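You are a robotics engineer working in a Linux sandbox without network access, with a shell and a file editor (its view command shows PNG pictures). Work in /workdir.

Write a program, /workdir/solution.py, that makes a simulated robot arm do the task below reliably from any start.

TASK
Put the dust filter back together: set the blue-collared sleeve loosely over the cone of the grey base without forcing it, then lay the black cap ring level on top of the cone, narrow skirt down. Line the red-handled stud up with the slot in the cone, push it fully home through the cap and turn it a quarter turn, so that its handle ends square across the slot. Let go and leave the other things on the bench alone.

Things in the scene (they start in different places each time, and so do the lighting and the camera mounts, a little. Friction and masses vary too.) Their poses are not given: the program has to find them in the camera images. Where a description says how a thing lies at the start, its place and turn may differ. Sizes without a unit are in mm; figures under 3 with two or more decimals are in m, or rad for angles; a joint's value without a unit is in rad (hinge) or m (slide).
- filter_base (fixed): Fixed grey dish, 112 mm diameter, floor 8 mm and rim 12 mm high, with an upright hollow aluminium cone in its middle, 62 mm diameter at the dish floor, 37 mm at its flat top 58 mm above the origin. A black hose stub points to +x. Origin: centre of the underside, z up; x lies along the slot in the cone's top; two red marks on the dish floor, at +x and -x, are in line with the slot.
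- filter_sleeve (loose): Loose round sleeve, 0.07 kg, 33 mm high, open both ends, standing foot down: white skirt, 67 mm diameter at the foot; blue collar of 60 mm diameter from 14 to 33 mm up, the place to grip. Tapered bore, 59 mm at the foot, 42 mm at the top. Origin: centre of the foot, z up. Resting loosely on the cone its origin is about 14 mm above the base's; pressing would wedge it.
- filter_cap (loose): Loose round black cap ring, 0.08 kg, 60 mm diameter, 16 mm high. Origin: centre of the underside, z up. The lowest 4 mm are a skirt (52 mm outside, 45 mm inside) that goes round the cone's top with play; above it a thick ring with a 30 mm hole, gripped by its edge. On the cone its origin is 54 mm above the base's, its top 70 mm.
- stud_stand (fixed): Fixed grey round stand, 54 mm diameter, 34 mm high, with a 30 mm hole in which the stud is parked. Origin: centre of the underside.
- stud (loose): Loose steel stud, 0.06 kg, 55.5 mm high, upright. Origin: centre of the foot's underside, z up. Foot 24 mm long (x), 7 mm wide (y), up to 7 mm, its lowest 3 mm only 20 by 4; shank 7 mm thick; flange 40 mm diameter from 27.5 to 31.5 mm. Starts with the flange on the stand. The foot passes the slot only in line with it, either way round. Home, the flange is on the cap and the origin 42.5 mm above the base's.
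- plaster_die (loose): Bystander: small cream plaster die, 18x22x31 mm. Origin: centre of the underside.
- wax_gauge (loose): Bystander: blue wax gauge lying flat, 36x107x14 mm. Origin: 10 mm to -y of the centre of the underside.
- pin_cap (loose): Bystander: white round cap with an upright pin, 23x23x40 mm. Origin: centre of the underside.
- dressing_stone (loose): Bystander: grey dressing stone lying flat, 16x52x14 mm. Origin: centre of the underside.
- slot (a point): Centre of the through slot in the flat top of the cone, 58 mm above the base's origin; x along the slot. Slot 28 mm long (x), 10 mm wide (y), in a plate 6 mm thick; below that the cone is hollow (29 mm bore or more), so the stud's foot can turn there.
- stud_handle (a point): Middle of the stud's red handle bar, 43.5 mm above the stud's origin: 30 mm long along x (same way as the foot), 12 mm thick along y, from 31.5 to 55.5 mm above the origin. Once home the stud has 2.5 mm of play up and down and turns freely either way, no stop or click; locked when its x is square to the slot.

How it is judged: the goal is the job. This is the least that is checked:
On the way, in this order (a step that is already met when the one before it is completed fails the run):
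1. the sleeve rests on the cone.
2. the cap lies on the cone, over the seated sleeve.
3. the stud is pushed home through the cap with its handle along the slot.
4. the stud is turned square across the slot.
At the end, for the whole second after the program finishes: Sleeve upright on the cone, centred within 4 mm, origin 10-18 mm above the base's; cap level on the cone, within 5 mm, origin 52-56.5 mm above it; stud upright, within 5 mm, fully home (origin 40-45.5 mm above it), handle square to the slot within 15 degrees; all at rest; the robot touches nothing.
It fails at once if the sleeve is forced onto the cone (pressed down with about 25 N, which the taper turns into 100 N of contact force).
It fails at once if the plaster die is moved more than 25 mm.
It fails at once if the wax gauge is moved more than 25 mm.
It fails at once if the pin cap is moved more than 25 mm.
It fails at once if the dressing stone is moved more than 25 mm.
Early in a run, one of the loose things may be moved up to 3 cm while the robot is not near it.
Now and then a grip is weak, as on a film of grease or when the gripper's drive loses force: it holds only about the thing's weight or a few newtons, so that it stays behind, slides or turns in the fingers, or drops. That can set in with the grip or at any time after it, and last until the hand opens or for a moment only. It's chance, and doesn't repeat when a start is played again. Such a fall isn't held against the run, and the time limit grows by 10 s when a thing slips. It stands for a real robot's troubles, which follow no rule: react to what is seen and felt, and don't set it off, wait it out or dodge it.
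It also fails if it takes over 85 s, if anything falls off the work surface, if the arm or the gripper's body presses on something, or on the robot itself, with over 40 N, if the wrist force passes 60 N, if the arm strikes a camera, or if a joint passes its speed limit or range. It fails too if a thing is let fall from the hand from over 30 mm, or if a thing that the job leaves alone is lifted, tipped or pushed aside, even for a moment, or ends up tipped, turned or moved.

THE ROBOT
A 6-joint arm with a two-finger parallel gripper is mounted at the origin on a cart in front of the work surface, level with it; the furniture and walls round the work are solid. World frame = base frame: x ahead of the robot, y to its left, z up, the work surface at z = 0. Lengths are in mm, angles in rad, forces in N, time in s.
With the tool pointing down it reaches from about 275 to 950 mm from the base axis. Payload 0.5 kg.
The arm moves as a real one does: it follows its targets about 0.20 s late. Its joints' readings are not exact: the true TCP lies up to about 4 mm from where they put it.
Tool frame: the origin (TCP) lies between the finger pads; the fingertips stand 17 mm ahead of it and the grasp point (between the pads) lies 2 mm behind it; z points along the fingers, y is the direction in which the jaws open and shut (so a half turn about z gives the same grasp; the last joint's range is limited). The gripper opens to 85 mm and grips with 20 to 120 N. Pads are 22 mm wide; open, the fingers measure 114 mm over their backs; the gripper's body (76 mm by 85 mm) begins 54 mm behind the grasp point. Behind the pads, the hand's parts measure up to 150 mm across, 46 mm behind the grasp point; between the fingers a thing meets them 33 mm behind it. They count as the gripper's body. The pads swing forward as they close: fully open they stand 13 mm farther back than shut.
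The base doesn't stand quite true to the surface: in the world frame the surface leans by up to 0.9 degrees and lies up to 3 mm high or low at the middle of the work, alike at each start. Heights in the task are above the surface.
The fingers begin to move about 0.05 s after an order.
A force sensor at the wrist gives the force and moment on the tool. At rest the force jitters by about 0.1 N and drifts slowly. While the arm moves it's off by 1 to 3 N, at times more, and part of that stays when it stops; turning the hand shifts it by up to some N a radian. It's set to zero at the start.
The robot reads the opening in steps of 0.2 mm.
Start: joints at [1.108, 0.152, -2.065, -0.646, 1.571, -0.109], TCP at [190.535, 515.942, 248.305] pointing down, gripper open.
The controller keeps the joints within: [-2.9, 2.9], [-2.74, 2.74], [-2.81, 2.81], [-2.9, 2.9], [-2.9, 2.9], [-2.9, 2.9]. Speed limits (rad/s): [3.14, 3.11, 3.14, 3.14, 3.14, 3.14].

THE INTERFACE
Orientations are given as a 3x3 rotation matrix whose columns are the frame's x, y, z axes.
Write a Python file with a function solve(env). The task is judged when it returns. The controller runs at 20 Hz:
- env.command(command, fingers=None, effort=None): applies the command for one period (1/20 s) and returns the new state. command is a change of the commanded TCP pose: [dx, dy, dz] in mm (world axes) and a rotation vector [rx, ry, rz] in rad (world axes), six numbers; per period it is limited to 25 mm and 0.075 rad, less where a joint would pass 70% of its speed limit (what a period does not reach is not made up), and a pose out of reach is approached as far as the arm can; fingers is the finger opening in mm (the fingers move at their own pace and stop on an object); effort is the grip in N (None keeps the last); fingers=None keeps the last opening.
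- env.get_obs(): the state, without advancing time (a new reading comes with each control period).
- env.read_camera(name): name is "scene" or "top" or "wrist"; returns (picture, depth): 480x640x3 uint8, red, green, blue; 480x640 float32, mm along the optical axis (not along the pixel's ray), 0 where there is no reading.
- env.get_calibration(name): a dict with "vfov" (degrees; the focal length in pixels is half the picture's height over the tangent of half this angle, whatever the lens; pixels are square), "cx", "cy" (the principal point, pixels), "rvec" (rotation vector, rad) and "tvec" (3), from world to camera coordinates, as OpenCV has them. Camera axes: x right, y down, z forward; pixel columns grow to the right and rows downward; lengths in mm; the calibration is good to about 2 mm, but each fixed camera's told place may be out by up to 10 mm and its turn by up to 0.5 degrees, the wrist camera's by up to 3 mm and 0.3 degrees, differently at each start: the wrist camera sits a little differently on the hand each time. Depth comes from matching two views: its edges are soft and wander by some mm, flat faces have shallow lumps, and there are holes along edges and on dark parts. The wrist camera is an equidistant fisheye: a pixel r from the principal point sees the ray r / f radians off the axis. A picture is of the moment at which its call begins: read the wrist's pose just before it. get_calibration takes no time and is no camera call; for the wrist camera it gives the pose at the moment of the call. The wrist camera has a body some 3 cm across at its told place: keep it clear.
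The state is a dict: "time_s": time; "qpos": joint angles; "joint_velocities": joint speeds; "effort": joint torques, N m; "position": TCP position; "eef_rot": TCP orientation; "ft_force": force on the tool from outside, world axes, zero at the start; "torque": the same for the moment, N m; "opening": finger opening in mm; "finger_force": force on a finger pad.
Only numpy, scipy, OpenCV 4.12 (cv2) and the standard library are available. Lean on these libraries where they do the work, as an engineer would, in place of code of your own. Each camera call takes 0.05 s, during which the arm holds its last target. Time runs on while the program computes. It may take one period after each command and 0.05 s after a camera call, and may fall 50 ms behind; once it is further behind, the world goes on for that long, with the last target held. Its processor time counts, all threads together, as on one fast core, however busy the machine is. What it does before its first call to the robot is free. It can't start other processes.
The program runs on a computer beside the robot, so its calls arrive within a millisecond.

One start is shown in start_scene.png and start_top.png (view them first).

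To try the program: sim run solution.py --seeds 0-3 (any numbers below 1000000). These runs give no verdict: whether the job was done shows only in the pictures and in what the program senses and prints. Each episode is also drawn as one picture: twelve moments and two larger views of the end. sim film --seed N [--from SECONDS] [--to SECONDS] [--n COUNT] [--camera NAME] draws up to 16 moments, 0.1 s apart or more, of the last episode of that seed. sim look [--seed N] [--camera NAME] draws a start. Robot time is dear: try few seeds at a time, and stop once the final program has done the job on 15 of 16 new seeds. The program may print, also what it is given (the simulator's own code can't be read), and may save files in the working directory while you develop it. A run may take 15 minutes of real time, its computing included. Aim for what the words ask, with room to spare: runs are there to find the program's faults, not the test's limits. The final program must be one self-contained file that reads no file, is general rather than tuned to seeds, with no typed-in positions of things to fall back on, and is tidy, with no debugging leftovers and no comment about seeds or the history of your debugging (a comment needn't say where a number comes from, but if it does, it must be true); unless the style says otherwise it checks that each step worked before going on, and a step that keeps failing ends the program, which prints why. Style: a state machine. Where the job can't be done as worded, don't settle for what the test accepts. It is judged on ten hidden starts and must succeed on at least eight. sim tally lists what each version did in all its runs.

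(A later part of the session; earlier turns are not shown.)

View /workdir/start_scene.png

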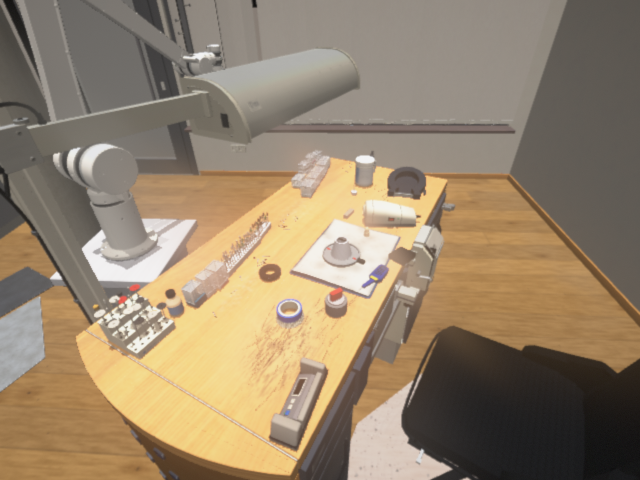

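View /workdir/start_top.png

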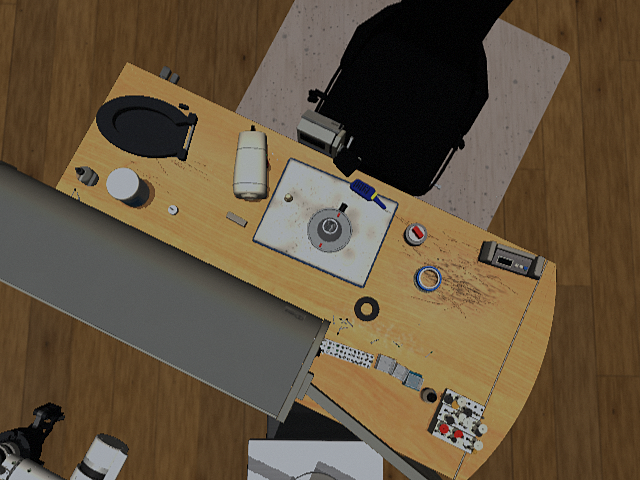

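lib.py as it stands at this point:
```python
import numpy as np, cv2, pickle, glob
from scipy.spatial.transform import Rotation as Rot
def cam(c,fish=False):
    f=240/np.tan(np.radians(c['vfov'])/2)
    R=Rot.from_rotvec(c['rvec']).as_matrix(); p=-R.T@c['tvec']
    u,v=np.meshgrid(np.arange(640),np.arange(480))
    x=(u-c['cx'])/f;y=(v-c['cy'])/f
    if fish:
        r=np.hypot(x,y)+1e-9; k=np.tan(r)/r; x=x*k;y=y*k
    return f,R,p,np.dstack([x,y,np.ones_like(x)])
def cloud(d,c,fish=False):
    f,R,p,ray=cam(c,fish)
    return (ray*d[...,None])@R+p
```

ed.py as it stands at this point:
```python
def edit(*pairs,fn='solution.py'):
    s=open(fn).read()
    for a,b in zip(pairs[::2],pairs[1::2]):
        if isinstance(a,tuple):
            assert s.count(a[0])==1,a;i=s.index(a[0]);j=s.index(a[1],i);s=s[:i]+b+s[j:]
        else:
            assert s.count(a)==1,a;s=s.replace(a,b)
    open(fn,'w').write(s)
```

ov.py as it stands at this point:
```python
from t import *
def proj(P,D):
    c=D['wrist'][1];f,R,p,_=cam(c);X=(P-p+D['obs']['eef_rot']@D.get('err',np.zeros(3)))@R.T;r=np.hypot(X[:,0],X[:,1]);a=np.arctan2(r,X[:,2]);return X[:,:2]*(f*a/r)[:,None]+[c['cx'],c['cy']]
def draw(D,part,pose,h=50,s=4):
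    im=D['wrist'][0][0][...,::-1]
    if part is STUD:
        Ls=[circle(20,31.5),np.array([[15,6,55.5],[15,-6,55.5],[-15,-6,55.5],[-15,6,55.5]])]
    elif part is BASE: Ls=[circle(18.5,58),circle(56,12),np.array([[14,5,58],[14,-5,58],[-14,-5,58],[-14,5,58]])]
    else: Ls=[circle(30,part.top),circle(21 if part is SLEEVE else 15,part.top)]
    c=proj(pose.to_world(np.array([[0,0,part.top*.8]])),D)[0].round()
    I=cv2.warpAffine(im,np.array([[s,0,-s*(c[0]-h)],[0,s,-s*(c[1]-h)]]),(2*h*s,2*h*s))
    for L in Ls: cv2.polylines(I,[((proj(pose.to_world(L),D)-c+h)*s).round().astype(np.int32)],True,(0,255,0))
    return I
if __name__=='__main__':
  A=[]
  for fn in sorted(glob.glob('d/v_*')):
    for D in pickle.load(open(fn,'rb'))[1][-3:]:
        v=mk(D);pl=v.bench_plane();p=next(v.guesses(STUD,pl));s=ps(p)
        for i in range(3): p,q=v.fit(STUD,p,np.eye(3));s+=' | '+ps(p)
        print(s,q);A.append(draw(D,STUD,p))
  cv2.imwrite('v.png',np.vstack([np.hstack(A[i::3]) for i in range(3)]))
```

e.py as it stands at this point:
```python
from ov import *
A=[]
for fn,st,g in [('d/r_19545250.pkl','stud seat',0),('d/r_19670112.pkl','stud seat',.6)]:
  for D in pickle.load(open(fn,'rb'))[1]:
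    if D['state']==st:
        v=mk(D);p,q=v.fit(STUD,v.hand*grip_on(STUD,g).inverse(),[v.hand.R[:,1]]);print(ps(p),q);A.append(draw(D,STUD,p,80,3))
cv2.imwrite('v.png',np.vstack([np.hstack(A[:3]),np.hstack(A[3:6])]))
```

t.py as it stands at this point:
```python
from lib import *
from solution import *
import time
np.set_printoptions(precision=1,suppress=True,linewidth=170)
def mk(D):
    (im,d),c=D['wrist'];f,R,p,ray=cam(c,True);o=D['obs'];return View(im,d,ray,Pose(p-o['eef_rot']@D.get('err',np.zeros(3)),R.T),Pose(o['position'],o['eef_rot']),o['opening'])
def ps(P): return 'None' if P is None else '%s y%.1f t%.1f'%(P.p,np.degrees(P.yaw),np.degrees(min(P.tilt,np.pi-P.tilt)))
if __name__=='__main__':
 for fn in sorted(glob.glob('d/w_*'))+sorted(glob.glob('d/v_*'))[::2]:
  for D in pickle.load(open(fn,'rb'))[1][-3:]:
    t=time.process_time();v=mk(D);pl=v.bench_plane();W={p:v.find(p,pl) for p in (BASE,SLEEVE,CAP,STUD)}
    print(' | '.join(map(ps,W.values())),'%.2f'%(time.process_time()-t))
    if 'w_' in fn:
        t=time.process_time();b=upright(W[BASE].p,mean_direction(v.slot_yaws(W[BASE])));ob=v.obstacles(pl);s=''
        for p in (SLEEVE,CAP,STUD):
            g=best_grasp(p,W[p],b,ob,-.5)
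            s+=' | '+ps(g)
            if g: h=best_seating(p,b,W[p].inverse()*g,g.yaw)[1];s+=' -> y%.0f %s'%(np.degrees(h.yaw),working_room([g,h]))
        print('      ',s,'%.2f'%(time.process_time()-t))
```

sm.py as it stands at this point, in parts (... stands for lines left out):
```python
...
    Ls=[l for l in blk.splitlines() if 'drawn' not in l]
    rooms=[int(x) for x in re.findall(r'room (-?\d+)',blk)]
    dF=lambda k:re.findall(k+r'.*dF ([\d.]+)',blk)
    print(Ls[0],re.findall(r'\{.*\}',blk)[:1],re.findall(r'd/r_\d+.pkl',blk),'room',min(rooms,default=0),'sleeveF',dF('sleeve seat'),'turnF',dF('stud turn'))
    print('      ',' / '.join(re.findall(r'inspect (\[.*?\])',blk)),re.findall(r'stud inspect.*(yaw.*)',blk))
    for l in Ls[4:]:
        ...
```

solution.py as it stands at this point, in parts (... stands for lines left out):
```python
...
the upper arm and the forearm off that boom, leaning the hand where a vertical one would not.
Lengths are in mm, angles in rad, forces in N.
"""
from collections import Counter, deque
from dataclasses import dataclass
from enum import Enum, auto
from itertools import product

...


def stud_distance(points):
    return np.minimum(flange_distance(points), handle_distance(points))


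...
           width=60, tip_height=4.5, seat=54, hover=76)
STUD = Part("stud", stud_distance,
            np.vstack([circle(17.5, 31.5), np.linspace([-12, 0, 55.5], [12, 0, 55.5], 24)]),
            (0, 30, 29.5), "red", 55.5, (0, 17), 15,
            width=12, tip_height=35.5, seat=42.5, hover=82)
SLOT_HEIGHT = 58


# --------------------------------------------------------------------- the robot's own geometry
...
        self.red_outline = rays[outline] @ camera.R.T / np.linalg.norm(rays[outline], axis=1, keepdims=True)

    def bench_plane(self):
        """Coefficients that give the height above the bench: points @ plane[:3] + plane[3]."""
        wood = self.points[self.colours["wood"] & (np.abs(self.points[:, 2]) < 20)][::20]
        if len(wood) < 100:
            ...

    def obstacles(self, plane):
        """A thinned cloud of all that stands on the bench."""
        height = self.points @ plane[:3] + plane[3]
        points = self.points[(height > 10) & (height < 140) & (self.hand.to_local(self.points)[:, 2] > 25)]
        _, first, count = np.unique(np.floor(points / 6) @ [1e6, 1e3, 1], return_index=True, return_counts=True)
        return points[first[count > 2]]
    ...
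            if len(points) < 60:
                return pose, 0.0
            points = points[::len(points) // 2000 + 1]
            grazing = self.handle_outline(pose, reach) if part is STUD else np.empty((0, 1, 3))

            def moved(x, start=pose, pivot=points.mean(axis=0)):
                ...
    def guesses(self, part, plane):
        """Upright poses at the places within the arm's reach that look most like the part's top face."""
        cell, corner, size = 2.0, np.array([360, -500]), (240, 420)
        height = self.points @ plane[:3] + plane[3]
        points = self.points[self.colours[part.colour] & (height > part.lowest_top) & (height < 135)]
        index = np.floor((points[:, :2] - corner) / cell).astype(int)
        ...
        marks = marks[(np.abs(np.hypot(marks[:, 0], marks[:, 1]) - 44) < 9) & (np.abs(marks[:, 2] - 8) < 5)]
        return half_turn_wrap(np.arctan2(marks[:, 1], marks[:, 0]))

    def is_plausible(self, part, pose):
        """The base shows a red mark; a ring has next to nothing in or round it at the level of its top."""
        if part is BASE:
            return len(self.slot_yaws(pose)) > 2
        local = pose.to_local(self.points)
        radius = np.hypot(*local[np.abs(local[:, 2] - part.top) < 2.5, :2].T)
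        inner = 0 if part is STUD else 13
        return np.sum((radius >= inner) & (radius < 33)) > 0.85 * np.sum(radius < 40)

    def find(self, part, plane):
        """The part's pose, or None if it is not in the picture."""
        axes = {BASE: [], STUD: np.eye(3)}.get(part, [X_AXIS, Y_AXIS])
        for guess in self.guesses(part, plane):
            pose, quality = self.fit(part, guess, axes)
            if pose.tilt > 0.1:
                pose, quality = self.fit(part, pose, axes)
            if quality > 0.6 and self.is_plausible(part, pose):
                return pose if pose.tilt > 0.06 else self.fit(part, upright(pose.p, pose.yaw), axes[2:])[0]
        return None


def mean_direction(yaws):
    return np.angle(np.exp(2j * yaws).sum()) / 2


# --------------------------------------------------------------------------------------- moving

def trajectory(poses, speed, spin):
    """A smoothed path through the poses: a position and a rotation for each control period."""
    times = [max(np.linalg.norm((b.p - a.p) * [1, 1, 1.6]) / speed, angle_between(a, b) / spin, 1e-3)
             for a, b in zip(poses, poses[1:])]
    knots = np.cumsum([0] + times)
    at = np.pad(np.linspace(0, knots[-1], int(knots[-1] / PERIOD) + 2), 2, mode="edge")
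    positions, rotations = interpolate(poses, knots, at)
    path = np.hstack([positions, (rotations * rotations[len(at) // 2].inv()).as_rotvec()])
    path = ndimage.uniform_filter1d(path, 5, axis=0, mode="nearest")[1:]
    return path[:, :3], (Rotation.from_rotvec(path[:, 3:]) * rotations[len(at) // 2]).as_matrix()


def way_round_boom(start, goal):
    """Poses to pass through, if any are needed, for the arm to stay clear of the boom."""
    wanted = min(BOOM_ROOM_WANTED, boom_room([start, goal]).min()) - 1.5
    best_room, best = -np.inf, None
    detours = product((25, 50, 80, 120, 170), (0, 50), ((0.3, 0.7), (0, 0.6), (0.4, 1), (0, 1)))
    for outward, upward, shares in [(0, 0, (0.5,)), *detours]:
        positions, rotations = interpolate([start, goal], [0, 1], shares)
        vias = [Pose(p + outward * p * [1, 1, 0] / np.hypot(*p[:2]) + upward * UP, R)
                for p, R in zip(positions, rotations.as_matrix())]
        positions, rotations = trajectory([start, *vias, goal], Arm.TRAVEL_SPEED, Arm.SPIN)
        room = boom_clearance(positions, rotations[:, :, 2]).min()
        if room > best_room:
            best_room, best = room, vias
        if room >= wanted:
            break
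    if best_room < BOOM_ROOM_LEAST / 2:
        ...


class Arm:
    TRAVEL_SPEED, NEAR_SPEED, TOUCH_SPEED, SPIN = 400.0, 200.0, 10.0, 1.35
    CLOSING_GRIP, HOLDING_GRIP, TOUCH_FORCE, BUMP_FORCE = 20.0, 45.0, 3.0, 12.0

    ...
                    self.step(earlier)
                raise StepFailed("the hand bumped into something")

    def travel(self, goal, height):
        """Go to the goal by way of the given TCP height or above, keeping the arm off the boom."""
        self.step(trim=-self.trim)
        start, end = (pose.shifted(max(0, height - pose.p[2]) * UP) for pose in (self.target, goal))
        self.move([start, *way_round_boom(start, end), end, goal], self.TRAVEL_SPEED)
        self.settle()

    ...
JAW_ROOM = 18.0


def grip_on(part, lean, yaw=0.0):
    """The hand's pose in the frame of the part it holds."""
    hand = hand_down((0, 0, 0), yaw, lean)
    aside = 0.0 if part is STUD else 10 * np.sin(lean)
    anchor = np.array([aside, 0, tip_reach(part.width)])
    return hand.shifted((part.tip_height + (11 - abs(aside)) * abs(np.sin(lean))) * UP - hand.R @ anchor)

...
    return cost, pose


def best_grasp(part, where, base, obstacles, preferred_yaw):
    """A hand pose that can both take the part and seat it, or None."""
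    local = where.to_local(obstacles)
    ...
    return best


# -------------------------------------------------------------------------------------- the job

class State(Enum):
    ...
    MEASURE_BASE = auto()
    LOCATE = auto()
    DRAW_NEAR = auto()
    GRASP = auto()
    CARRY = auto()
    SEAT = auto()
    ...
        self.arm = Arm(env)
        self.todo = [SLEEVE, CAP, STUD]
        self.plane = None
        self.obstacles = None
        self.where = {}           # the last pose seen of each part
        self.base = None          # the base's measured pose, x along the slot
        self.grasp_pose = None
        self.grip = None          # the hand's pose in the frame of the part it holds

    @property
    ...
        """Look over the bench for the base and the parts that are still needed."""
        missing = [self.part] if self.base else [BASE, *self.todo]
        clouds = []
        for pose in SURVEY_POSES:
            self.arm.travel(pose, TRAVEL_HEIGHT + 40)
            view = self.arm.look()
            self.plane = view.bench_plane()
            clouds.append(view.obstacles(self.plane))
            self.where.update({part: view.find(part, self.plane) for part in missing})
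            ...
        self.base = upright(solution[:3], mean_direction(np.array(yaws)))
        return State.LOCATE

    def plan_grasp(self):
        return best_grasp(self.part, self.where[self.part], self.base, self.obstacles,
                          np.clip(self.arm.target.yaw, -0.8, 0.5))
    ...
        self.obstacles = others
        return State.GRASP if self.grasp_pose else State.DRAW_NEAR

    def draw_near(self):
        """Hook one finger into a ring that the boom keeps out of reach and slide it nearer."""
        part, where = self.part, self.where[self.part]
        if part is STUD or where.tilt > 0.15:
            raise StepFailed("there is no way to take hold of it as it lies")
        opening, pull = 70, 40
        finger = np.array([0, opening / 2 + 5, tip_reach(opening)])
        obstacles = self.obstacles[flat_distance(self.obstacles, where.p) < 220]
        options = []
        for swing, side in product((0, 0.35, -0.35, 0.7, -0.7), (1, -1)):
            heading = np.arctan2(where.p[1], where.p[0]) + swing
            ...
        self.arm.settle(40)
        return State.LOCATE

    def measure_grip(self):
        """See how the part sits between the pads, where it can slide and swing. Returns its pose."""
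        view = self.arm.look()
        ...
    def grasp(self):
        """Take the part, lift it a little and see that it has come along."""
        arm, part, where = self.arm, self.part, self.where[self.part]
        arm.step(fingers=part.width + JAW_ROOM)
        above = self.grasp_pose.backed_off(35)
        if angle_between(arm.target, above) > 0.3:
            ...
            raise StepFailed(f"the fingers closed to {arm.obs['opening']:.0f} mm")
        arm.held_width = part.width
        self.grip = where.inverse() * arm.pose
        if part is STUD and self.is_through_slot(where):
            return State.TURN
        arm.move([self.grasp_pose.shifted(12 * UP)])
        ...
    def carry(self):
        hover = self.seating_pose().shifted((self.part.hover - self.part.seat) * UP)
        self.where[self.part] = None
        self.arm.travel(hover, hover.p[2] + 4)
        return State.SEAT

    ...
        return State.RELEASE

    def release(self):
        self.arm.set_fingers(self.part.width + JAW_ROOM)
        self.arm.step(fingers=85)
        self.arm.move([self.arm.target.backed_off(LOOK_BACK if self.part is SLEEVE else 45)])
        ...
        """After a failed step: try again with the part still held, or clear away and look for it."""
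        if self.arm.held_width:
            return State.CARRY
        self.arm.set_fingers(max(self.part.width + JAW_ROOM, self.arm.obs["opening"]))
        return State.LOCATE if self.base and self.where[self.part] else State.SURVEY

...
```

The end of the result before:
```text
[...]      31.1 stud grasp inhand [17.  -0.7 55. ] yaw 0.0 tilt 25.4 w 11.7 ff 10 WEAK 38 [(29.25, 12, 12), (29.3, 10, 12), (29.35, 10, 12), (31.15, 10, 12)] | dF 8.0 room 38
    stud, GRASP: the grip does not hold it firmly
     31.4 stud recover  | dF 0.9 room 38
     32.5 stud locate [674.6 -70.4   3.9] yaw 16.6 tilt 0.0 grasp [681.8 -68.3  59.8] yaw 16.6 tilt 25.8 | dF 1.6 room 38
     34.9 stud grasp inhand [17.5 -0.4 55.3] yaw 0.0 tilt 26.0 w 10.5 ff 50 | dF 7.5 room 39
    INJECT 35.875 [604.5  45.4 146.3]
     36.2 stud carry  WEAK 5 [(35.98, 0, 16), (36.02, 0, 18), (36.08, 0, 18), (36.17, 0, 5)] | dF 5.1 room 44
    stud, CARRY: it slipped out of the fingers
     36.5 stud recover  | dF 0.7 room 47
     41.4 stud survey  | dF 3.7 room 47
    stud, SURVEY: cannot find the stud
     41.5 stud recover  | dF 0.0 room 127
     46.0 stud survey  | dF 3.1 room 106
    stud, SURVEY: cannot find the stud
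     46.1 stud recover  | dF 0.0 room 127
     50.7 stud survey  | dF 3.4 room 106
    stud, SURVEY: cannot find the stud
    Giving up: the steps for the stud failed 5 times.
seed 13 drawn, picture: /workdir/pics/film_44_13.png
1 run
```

```bash
cd /workdir; cat > stop.txt <<'E'

_sv=Job.survey
def _s(self):
    try: r=_sv(self)
    except StepFailed as e: print(e);r=None
    if hasattr(self.arm.env,'done'): print('FOUND',_ps(self.where[self.part]));return State.DONE
    return r
Job.survey=_s
_in=Job.__init__
def _i(self,env): _in(self,env);self.todo=[p for p in self.todo if p.name==PART]
Job.__init__=_i
E
g(){ (cat solution.py hook.txt inj.txt stop.txt; echo "PART='$2';DIST=$3") > devi.py; sim run devi.py --seeds $1; }
(g 4-7 stud 110; g 4-5 sleeve 200; g 6-7 sleeve 130; g 4-5 cap 200;g 6-7 cap 130) > o2.txt; grep -e ^seed.[0-9]*: -e pkl -e FOUND o2.txt; python - <<'E'
from lib import *
import re
I=[[D for D in pickle.load(open(f,'rb'))[1] if 'survey' in D['state']][1]['wrist'][0][0][:340,:,::-1] for f in re.findall(r'd/r_\d+.pkl',open('o2.txt').read())]
cv2.imwrite('v.png',np.vstack([np.hstack(I[i:i+3]) for i in range(0,12,3)]))
E
```

View /workdir/v.png

```text
seed 4: ran (18.87 s, 0.37 s of it while the program computed)
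    d/r_20797552.pkl
    FOUND None
seed 5: ran (15.09 s, 0.19 s of it while the program computed)
    d/r_20797802.pkl
    FOUND [706.4 -39.7 -28.3] yaw 53.8 tilt 7.5
seed 6: ran (18.84 s, 0.44 s of it while the program computed)
    d/r_20797015.pkl
    FOUND None
seed 7: ran (19.14 s, 0.29 s of it while the program computed)
    d/r_20797032.pkl
    FOUND None
seed 4: ran (19.5 s)
    d/r_20851001.pkl
    FOUND None
seed 5: ran (15.05 s)
    d/r_20851071.pkl
    FOUND [ 526.6 -126.4   -5.2] yaw -0.0 tilt 0.0
seed 6: ran (15.55 s)
    d/r_20890475.pkl
    FOUND [526.2  -2.7   7.3] yaw 0.3 tilt 11.3
seed 7: ran (15.7 s)
    d/r_20890470.pkl
    FOUND [587.4 -15.7  -2.6] yaw -0.0 tilt 0.0
seed 4: ran (15.85 s)
    d/r_20929362.pkl
    FOUND [556.9  -3.4  -7.4] yaw -0.0 tilt 0.0
seed 5: ran (15.2 s)
    d/r_20929219.pkl
    FOUND [ 599.8 -140.1   -4.2] yaw 0.0 tilt 0.0
seed 6: ran (16.85 s, 0.05 s of it while the program computed)
    d/r_20965261.pkl
    FOUND [599.8  92.6   2.6] yaw -0.0 tilt 0.0
seed 7: ran (19.31 s, 0.16 s of it while the program computed)
    d/r_20965188.pkl
    FOUND [562.9   4.   -1.7] yaw -0.0 tilt 0.0
```

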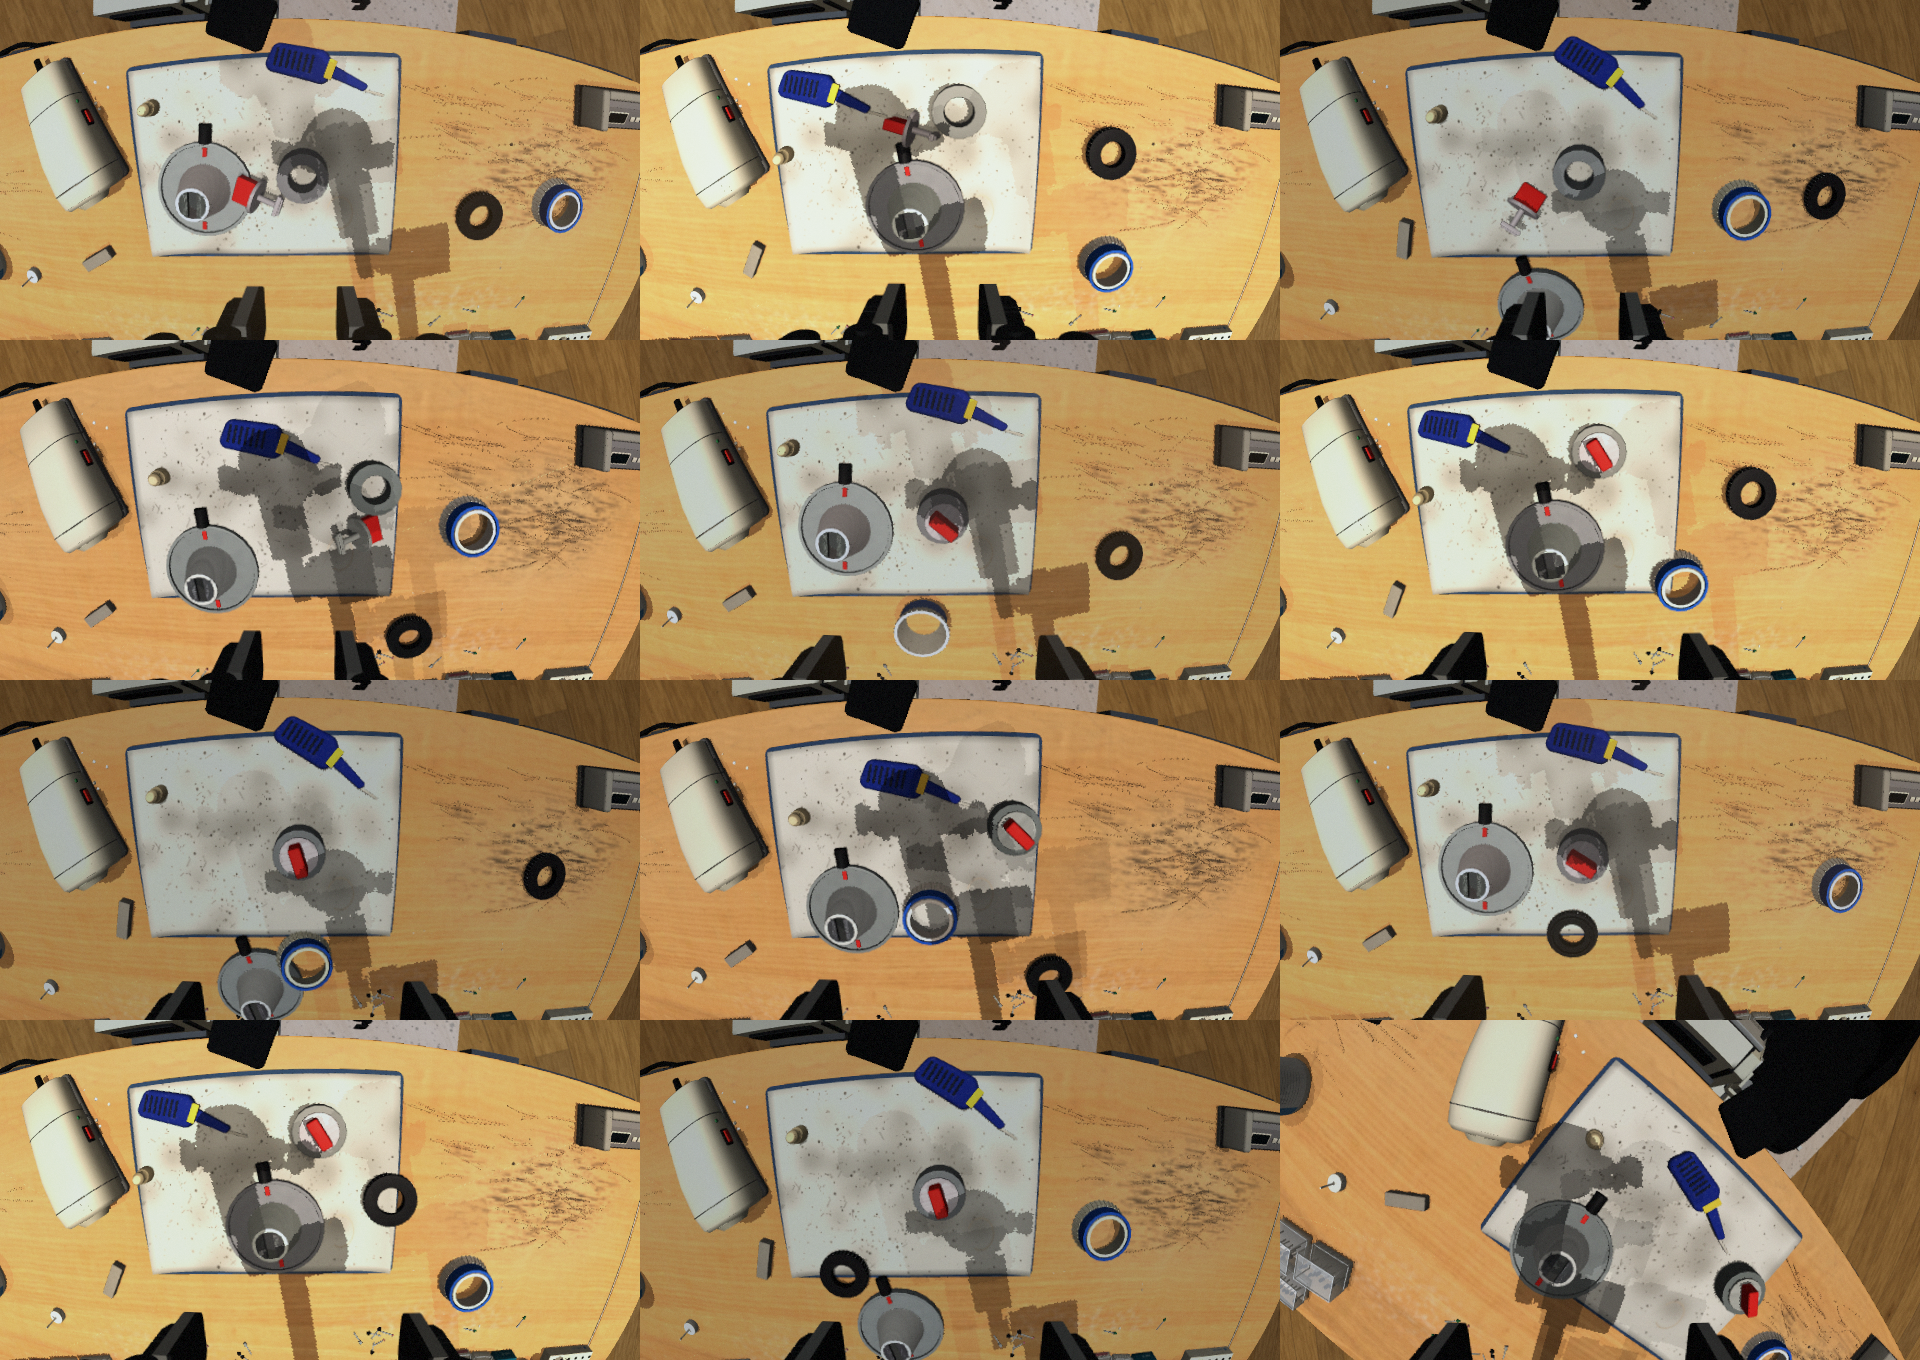

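```bash
cd /workdir; cp solution.py v1.py; python - <<'E'
from ed import edit
edit("from collections import Counter, deque\nfrom dataclasses import dataclass","from collections import Counter, deque\nfrom copy import copy\nfrom dataclasses import dataclass, replace",
"    return np.minimum(flange_distance(points), handle_distance(points))",
"""    shank, foot = box_distance(points, 17 * UP, [0, 0, 10]) - 3.5, box_distance(points, 4 * UP, [12, 3.5, 3])
    return np.min([handle_distance(points), flange_distance(points), shank, foot], axis=0)""",
"SLOT_HEIGHT = 58\n","""FALLEN_STUD = replace(STUD, fit_zone=(0, 30, -5), landmarks=np.vstack(
    [np.linspace([-9, side, height], [9, side, height], 8) for side, height in ((6, 46), (6, 52), (3.5, 5))]))
SLOT_HEIGHT, HANDLE_LENGTH = 58, 30
""",
"if part is STUD else np.empty((0, 1, 3))",'if part.colour == "red" else np.empty((0, 1, 3))',
("    def is_plausible","def mean_direction"),'''    def is_plausible(self, part, pose):
        """The base shows a red mark. The others have next to nothing round them at the level of their
        top, and a ring has nothing in it or on it, as the skirt of an upturned cap would be."""
        if part is BASE:
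            return len(self.slot_yaws(pose)) > 2
        local = pose.to_local(self.points) - part.top * UP
        local = local[(local[:, 2] > -2.5) & (local[:, 2] < 6)]
        radius = np.hypot(local[:, 0], local[:, 1])
        face = (radius >= (0 if part is STUD else 13)) & (radius < 33) & (local[:, 2] < 2)
        return face.sum() > 0.85 * np.sum(radius < 40)

    def find(self, part, plane):
        """The part's pose, or None if it is not in the picture."""
        axes = {BASE: [], STUD: np.eye(3)}.get(part, [X_AXIS, Y_AXIS])
        for guess in self.guesses(part, plane):
            pose, quality = self.fit(part, guess, axes)
            if pose.tilt > 0.1:
                pose, quality = self.fit(part, pose, axes)
            if quality > 0.6 and height_above(plane, pose.p) > -7 and self.is_plausible(part, pose):
                return pose if pose.tilt > 0.06 else self.fit(part, upright(pose.p, pose.yaw), axes[2:])[0]
        return self.find_fallen_stud(plane) if part is STUD else None

    def find_fallen_stud(self, plane):
        """Try the stud in many attitudes round each red patch, and refine the best of them."""
        raised = copy(self)
        keep = height_above(plane, self.points) > 10
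        raised.points, red = self.points[keep], self.colours["red"][keep]
        attitudes = Rotation.from_euler("ZXZ", list(product(
            np.radians(np.arange(0, 360, 20)), (0.5, 1.0, 1.55, 2.1), (-1.0, -0.5, 0, 0.5, 1.0)))).as_matrix()
        for guess in self.guesses(STUD, plane):
            handle = raised.points[red & (flat_distance(raised.points, guess.p) < 25)]
            sight = handle.mean(axis=0) - self.camera.p
            centre = handle.mean(axis=0) + 6 * sight / np.linalg.norm(sight)
            rest = raised.points[np.linalg.norm(raised.points - centre, axis=1) < 48]
            handle, rest = handle[::len(handle) // 80 + 1], rest[::len(rest) // 300 + 1]

            def misfit(pose):
                return (np.minimum(abs(handle_distance(pose.to_local(handle))), 5).mean()
                        + 2 * np.minimum(abs(stud_distance(pose.to_local(rest))), 5).mean())

            trials = sorted((Pose(centre - R @ HANDLE_CENTRE, R) for R in attitudes), key=misfit)[:4]
            pose, quality = min((raised.fit(FALLEN_STUD, trial, np.eye(3)) for trial in trials),
                                key=lambda result: misfit(result[0]))
            if quality > 0.7:
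                return pose
        return None


def height_above(plane, points):
    return points @ plane[:3] + plane[3]


''',
'''"""Coefficients that give the height above the bench: points @ plane[:3] + plane[3]."""''','''"""The coefficients of the bench's plane, from the points that have the colour of its wood."""''',
"        height = self.points @ plane[:3] + plane[3]\n        points = self.points[(h","        height = height_above(plane, self.points)\n        points = self.points[(h",
"        height = self.points @ plane[:3] + plane[3]\n","        height = height_above(plane, self.points)\n",
'"red", 55.5, (0, 17), 15,','"red", 55.5, (0, 17), 11,',
"    def travel(self, goal, height):","    def travel(self, goal, height, speed=TRAVEL_SPEED):",
"end, goal], self.TRAVEL_SPEED)","end, goal], speed)",
"TRAVEL_SPEED, NEAR_SPEED, TOUCH_SPEED, SPIN = 400.0,","TRAVEL_SPEED, CARRY_SPEED, NEAR_SPEED, TOUCH_SPEED, SPIN = 400.0, 280.0,",
"hover.p[2] + 4)","hover.p[2] + 4, Arm.CARRY_SPEED)",
"def grip_on(",'''def jaw_width(part, grip):
    """The part's size between the pads. A fallen stud is taken by the ends of its handle."""
    return HANDLE_LENGTH if part is STUD and abs(grip.R[0, 1]) > 0.7 else part.width


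def grip_on(''',
"tip_reach(part.width)])","tip_reach(jaw_width(part, hand))])",
("def best_grasp","# -------------------------------------------------------------------------------------- the job"),'''def room_for_hand(part, where, grip, obstacles):
    """Room between the open hand, about to take the part, and everything but the part."""
    local = where.to_local(obstacles[flat_distance(obstacles, where.p) < 170])
    return hand_distance(grip.to_local(local[part.distance(local) > 5]),
                         jaw_width(part, grip) + JAW_ROOM).min(initial=99)


def best_grasp(part, where, base, obstacles, preferred_yaw):
    """A hand pose that can both take the part and seat it, or None."""
    fallen = where.tilt > 0.5
    yaws = np.radians(np.arange(0, 360, 15 if part is not STUD else 90 if fallen else 180))
    best_cost, best = np.inf, None
    for size, sign in product(LEANS, (1, -1) if fallen else (1,)):
        if 2.5 * size > best_cost:
            break
        grips = [grip_on(part, sign * size, yaw) for yaw in yaws]
        poses = [where * grip for grip in grips]
        costs = reach_cost(poses) + 2.5 * size + [0.5 * abs(pose.yaw - preferred_yaw) for pose in poses]
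        seating = None
        for index in np.argsort(costs):
            if seating is None or part is STUD:
                seating = best_seating(part, base, grips[index], poses[index].yaw)[0]
            if costs[index] + seating >= best_cost:
                continue
            room = room_for_hand(part, where, grips[index], obstacles)
            cost = costs[index] + seating + 0.3 * max(12 - room, 0)
            if room > 2 and cost < best_cost:
                best_cost, best = cost, poses[index]
    return best


def resting_handle_up(spot, heading):
    """The stud lying on its foot and on the rim of its flange, which touches the bench at the spot."""
    attitude = rotation(heading * UP) @ rotation(0.98 * X_AXIS)
    return Pose(spot - attitude @ [0, -20, 27.5], attitude)


''',
"    GRASP = auto()","    ROLL_OVER = auto()\n    GRASP = auto()",
"        self.obstacles = None\n","        self.obstacles = None     # what the survey saw on the bench\n        self.nearby = None        # the same, with what was seen round the part from close by\n",
"        self.grip = None  ","        self.width = 0.0          # of the part between the pads\n        self.grip = None  ",
"        for pose in SURVEY_POSES:\n            self.arm.travel(pose, TRAVEL_HEIGHT + 40)\n","        for pose in SURVEY_POSES:\n            self.arm.travel(pose, TRAVEL_HEIGHT + 40)\n            self.arm.set_fingers(85)\n",
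("    def plan_grasp","    def draw_near"),'''    def on_bench(self, points):
        return points - np.multiply.outer(height_above(self.plane, points), UP)

    def with_bench(self, obstacles, centre):
        """The obstacles and the bench itself, which a hand that follows a tilted part could strike."""
        grid = np.mgrid[-120:121:8, -120:121:8, 0:1].reshape(3, -1).T
        return np.vstack([obstacles, self.on_bench(centre + grid)])

    def plan_grasp(self, where, obstacles):
        if where.tilt > 0.06:
            obstacles = self.with_bench(obstacles, where.p)
        return best_grasp(self.part, where, self.base, obstacles, np.clip(self.arm.target.yaw, -0.8, 0.5))

    def locate(self):
        """Look at the part from close by, since it may have been moved, and choose the grasp."""
        part, before = self.part, self.where[self.part]
        grasp = self.plan_grasp(before, self.obstacles)
        if grasp is None:
            poses = [hand_down(before.to_world(part.top * UP) + 25 * UP, -0.5, lean) for lean in LEANS]
            grasp = poses[np.minimum(working_room(poses), BOOM_ROOM_WANTED).argmax()]
        look = grasp.backed_off(LOOK_BACK)
        self.arm.travel(look.shifted(max(0, TRAVEL_HEIGHT - look.p[2]) * UP), TRAVEL_HEIGHT)
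        self.arm.set_fingers(85)
        view = self.arm.look()
        self.where[part] = view.find(part, self.plane)
        if self.where[part] is None:
            raise StepFailed("it is not where it was last seen")
        self.obstacles = self.obstacles[part.distance(before.to_local(self.obstacles)) > 8]
        self.nearby = np.vstack([self.obstacles, view.obstacles(self.plane)])
        self.grasp_pose = self.plan_grasp(self.where[part], self.nearby)
        if self.grasp_pose:
            return State.GRASP
        return State.ROLL_OVER if part is STUD else State.DRAW_NEAR

''',
"if part is STUD or where.tilt > 0.15:","if where.tilt > 0.15:",
"        obstacles = self.obstacles[flat_distance(self.obstacles, where.p) < 220]\n","        obstacles = self.nearby[flat_distance(self.nearby, where.p) < 220]\n        obstacles = obstacles[flat_distance(obstacles, where.p) > 39]\n",
"    def measure_grip(self):",'''    def roll_over(self):
        """Lay a stud that has fallen handle down on a free spot, handle up, so that it can be taken."""
        arm, where = self.arm, self.where[STUD]
        obstacles = self.with_bench(self.nearby, where.p)
        grips = [grip_on(STUD, sign * lean, yaw).backed_off(-2)
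                 for lean, sign, yaw in product((1.57, 1.4, 1.75), (1, -1), (np.pi / 2, -np.pi / 2))]
        grips = [grip for grip in grips if np.isfinite(reach_cost([where * grip])[0])
                 and room_for_hand(STUD, where, grip, obstacles) > 2]
        spots = self.on_bench(where.p + np.mgrid[-150:151:25, -150:151:25, 0:1].reshape(3, -1).T)
        spots = spots[(cKDTree(self.obstacles[:, :2]).query(spots[:, :2])[0] > 60)
                      & (np.hypot(spots[:, 0], spots[:, 1]) < 660)]
        spots = spots[np.argsort(flat_distance(spots, where.p))]
        for spot, grip in product(spots[:20], grips):
            rests = [resting_handle_up(spot, where.yaw + swing) for swing in (0, 0.7, -0.7, 1.4, -1.4, 2.1, -2.1)]
            for rest, cost in zip(rests, reach_cost([rest * grip for rest in rests])):
                if cost < 1 and self.plan_grasp(rest, self.obstacles):
                    self.take(where * grip)
                    self.where[STUD] = rest
                    hand = rest * self.grip
                    arm.travel(hand.shifted(10 * UP), TRAVEL_HEIGHT + 25, Arm.CARRY_SPEED)
                    arm.lower(hand.p[2] - 4, touch=2)
                    arm.set_fingers(self.width + JAW_ROOM)
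                    arm.move([arm.target.backed_off(40)])
                    return State.LOCATE
        raise StepFailed("there is no way to take hold of it as it lies")

    def take(self, hand):
        """Go in along the fingers and close them on the part."""
        arm, where = self.arm, self.where[self.part]
        self.width = jaw_width(self.part, where.inverse() * hand)
        arm.step(fingers=self.width + JAW_ROOM)
        if angle_between(arm.target, hand) > 0.3:
            arm.travel(hand.backed_off(LOOK_BACK), TRAVEL_HEIGHT)
        arm.move([hand.backed_off(35), hand])
        arm.settle()
        arm.set_fingers(self.width + 5)
        arm.set_fingers(0)
        if abs(arm.obs["opening"] - self.width) > 4:
            raise StepFailed(f"the fingers closed to {arm.obs['opening']:.0f} mm")
        arm.held_width = self.width
        self.grip = where.inverse() * arm.pose

    def measure_grip(self):''',
("        arm.step(fingers=part.width + JAW_ROOM)","        if part is STUD and self.is_through"),"        self.take(self.grasp_pose)\n",
"        self.arm.set_fingers(self.part.width + JAW_ROOM)","        self.arm.set_fingers(self.width + JAW_ROOM)",
"max(self.part.width + JAW_ROOM,","max(self.width + JAW_ROOM,",
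)
E
cat > e.py <<'E'
from ov import *
import re
A=[]
for fn in re.findall(r'd/r_\d+.pkl',open('o2.txt').read())[:4]+['d/r_20427733.pkl']:
  for D in [D for D in pickle.load(open(fn,'rb'))[1] if D['state']=='stud survey' and D['obs']['time_s']>8][:2]:
        t=time.process_time();v=mk(D);p=v.find(STUD,v.bench_plane());print(fn,ps(p),p and p.R[2],time.process_time()-t)
        if p:A.append(draw(D,STUD,p,50,4))
A+=[A[0]*0]*10
cv2.imwrite('v.png',np.vstack([np.hstack(A[:5]),np.hstack(A[5:10])]))
E
OMP_NUM_THREADS=1 python e.py; OMP_NUM_THREADS=1 python t.py | cut -c1-200
```

View /workdir/v.png

```text
d/r_20797552.pkl None None 0.379223756
d/r_20797552.pkl [623.7 -22.8  21.1] y137.7 t76.1 [-0.1  1.  -0.2] 0.47232972100000015
d/r_20797802.pkl None None 0.3747651940000001
d/r_20797015.pkl [627.6  43.2  33.4] y27.1 t60.7 [-0.1  0.9 -0.5] 0.44012329800000005
d/r_20797015.pkl None None 0.47020507099999964
d/r_20797032.pkl [605.2 -78.6  29.4] y-8.0 t60.7 [-0.   0.9 -0.5] 0.3641936399999999
d/r_20797032.pkl None None 0.03648917400000018
d/r_20427733.pkl None None 0.03704690399999988
d/r_20427733.pkl [654.8   7.   33.2] y-133.9 t59.9 [-0.1  0.9 -0.5] 0.49690421099999993
[533.7 148.9  -2.9] y0.0 t0.0 | [ 458.1 -226.4   -4.8] y-0.0 t0.0 | [482.1 -42.2  -3.4] y-0.0 t0.0 | [ 638.9 -110.1    1.1] y-22.4 t0.0 0.21
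        | [ 458.7 -226.8   28.9] y-30.0 t17.2 -> y2 [40.7 28.3] | [484.  -43.3  17.2] y-30.0 t34.4 -> y-28 [36.4 30.6] | [ 638.9 -110.1   53.9] y-22.4 t0.0 -> y32 [50.2 24.4] 0.07
[657.2 -66.3  -4.2] y0.0 t0.0 | [ 489.4 -162.4   -4.6] y0.0 t0.0 | [453.1  -7.2  -2.2] y-0.0 t0.0 | [ 576.9 -242.5    2.2] y-0.6 t0.0 0.20
        | [ 490.  -162.8   29.1] y-30.0 t17.2 -> y-33 [35.7 45.1] | [455.7  -8.7  18.5] y-30.0 t41.3 -> y-63 [29.4 23.9] | [ 576.9 -242.5   55. ] y-0.6 t0.0 -> y-33 [45.4 47.5] 0.07
[672.  -88.3  -3.5] y0.0 t0.0 | [ 547.6 -309.7   -3.3] y0.0 t0.0 | [480.5 -29.6  -2.2] y-0.0 t0.0 | [ 655.7 -259.1    2.9] y-8.8 t0.0 0.19
        | [ 547.6 -309.7   27.7] y-30.0 t0.0 -> y-28 [20.1 43.6] | [482.3 -30.7  18.4] y-30.0 t34.4 -> y-58 [31.9 22.7] | [ 655.7 -259.1   55.7] y-8.8 t0.0 -> y-28 [17.3 57.6] 0.06
[504.6 112.9   0.9] y0.0 t0.0 | [ 604.6 -320.1   -3.3] y-0.0 t0.0 | [ 534.2 -211.2   -0.9] y0.0 t0.0 | [689.5 -86.    4.5] y-25.9 t0.0 0.17
        | [ 604.9 -320.    29.2] y15.0 t8.6 -> y82 [ 4.5 23. ] | [ 534.8 -211.6   18.3] y-30.0 t17.2 -> y37 [40.8 22.3] | [696.3 -89.3  60.3] y-25.9 t25.8 -> y7 [16.8 29.3] 0.07
[619.7  -8.5  -6.6] y0.0 t0.0 | [ 442.5 -186.5   -6.2] y0.0 t0.0 | [ 597.  -241.    -6.7] y0.0 t0.0 | [703.  -97.6  -1.2] y9.2 t0.0 0.16
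        | [ 443.1 -186.9   27.5] y-30.0 t17.2 -> y-30 [20.  45.9] | [ 597.2 -241.2   11.4] y-30.0 t8.6 -> y-30 [14.7 32.3] | [705.5 -97.2  53. ] y9.2 t8.6 -> y-15 [33.8 35.7] 0.06
[671.5  56.1  -7.7] y0.0 t0.0 | [ 500.7 -360.    -8.7] y0.0 t0.0 | [ 517.  -230.6   -7.4] y-0.0 t0.0 | [645.3 -55.1  -1.5] y32.8 t0.0 0.16
        | [ 501.  -360.2   23.8] y-30.0 t8.6 -> y-29 [17.1 38.1] | [ 517.  -230.6    9.1] y-30.0 t0.0 -> y-29 [30.7 28.9] | [645.3 -55.1  51.3] y32.8 t0.0 -> y-29 [38.5 31.4] 0.05
[505.6  66.4   0.7] y0.0 t0.0 | [ 554.8 -199.4   -2.1] y-0.0 t0.0 | [ 512.4 -323.1   -1. ] y-0.0 t0.0 | [651.2 -53.6   5. ] y-6.7 t0.0 0.18
        | [ 556.7 -200.5   33. ] y-30.0 t34.4 -> y5 [22.3 22.5] | [ 513.5 -322.4   19.1] y30.0 t25.8 -> y65 [19.8 21.9] | [660.9 -54.7  61. ] y-6.7 t34.4 -> y-10 [25.8 34.8] 0.08
[625.1  71.6  -3.7] y0.0 t0.0 | [ 562.4 -224.7   -5.4] y-0.0 t0.0 | [ 421.5 -125.    -2.4] y-0.0 t0.0 | [ 646.7 -135.2    1.6] y25.4 t0.0 0.16
        | [ 562.6 -224.8   27.1] y-30.0 t8.6 -> y-19 [38.  22.1] | [ 423.3 -126.1   18.2] y-30.0 t34.4 -> y-34 [33.6 60.2] | [ 649.1 -134.1   55.9] y25.4 t8.6 -> y-19 [51.1 29.1] 0.06
[552.1  66.2  -4.7] y0.0 t0.0 | [ 437.1 -119.6   -4. ] y-0.0 t0.0 | [ 480.1 -281.4   -4. ] y0.0 t0.0 | [561.8 -48.3   1.6] y15.3 t0.0 0.17
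        | [ 439.  -120.7   31.1] y-30.0 t34.4 -> y-25 [38.7 36.1] | [ 481.2 -282.1   16.1] y-30.0 t25.8 -> y-25 [29.9 22.8] | [569.  -46.3  57.5] y15.3 t25.8 -> y20 [41.3 35.9] 0.07
[623.7 -52.3  -5.4] y0.0 t0.0 | [ 500.  -266.    -6.9] y-0.0 t0.0 | [ 425.2 -105.9   -4.2] y-0.0 t0.0 | [ 693.4 -152.9   -0.2] y-17.0 t0.0 0.18
        | [ 500.  -266.    24.1] y-30.0 t0.0 -> y-24 [33.8 30.5] | [ 427.  -107.    16.5] y-30.0 t34.4 -> y-24 [29.8 46.7] | [ 693.4 -152.9   52.6] y-17.0 t0.0 -> y-24 [27.5 30.6] 0.06
[656.8  23.1  -4.6] y0.0 t0.0 | [505.2  -6.7  -4.4] y-0.0 t0.0 | [ 521.1 -285.9   -4.2] y-0.0 t0.0 | [ 665.2 -116.4    2.8] y-10.4 t5.4 0.18
        | [507.   -7.7  30.7] y-30.0 t34.4 -> y-25 [35.9 34.5] | [ 521.1 -285.9   12.3] y-30.0 t0.0 -> y-25 [20.7 23.6] | [ 667.1 -111.9   55.3] y-10.4 t5.4 -> y20 [50.1 25.9] 0.06
[679.1 -85.7  -4.7] y0.0 t0.0 | [ 433.7 -167.    -3. ] y-0.0 t0.0 | [ 459.1 -374.    -2.6] y0.0 t0.0 | [ 566.4 -129.7    3. ] y34.9 t0.0 0.18
        | [ 434.8 -167.7   31.6] y-30.0 t25.8 -> y-62 [30.4 22. ] | [ 459.4 -374.1   15.4] y-30.0 t8.6 -> y-32 [16.5 52.3] | [ 566.4 -129.7   55.8] y34.9 t0.0 -> y-32 [26.8 59.1] 0.07
[657.3 -67.5  -4.2] y0.0 t0.0 | None | None | [ 577.1 -245.3    2.2] y-8.3 t0.0 0.27
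[655.6 -65.   -4. ] y0.0 t0.0 | [ 497.  -147.6   -3.8] y-0.0 t0.0 | [452.8  -6.   -1.7] y0.0 t0.0 | [ 575.6 -241.8    2.2] y-3.3 t0.0 0.20
[656.5 -66.   -3.9] y0.0 t0.0 | None | None | [ 576.5 -242.4    2.5] y1.6 t0.0 0.24
[672.9 -88.4  -3.2] y0.0 t0.0 | [ 547.1 -308.3   -3. ] y-0.0 t0.0 | [489.5  -2.5  -1.9] y0.0 t0.0 | None 0.56
[672.  -87.3  -4.8] y0.0 t0.0 | [ 546.  -309.8   -4.2] y0.0 t0.0 | None | [ 655.  -258.6    1.7] y-9.4 t0.0 0.26
[671.9 -87.1  -4.4] y0.0 t0.0 | [ 547.5 -309.8   -3.8] y-0.0 t0.0 | None | [ 655.5 -257.9    2.1] y-8.7 t0.0 0.26
```

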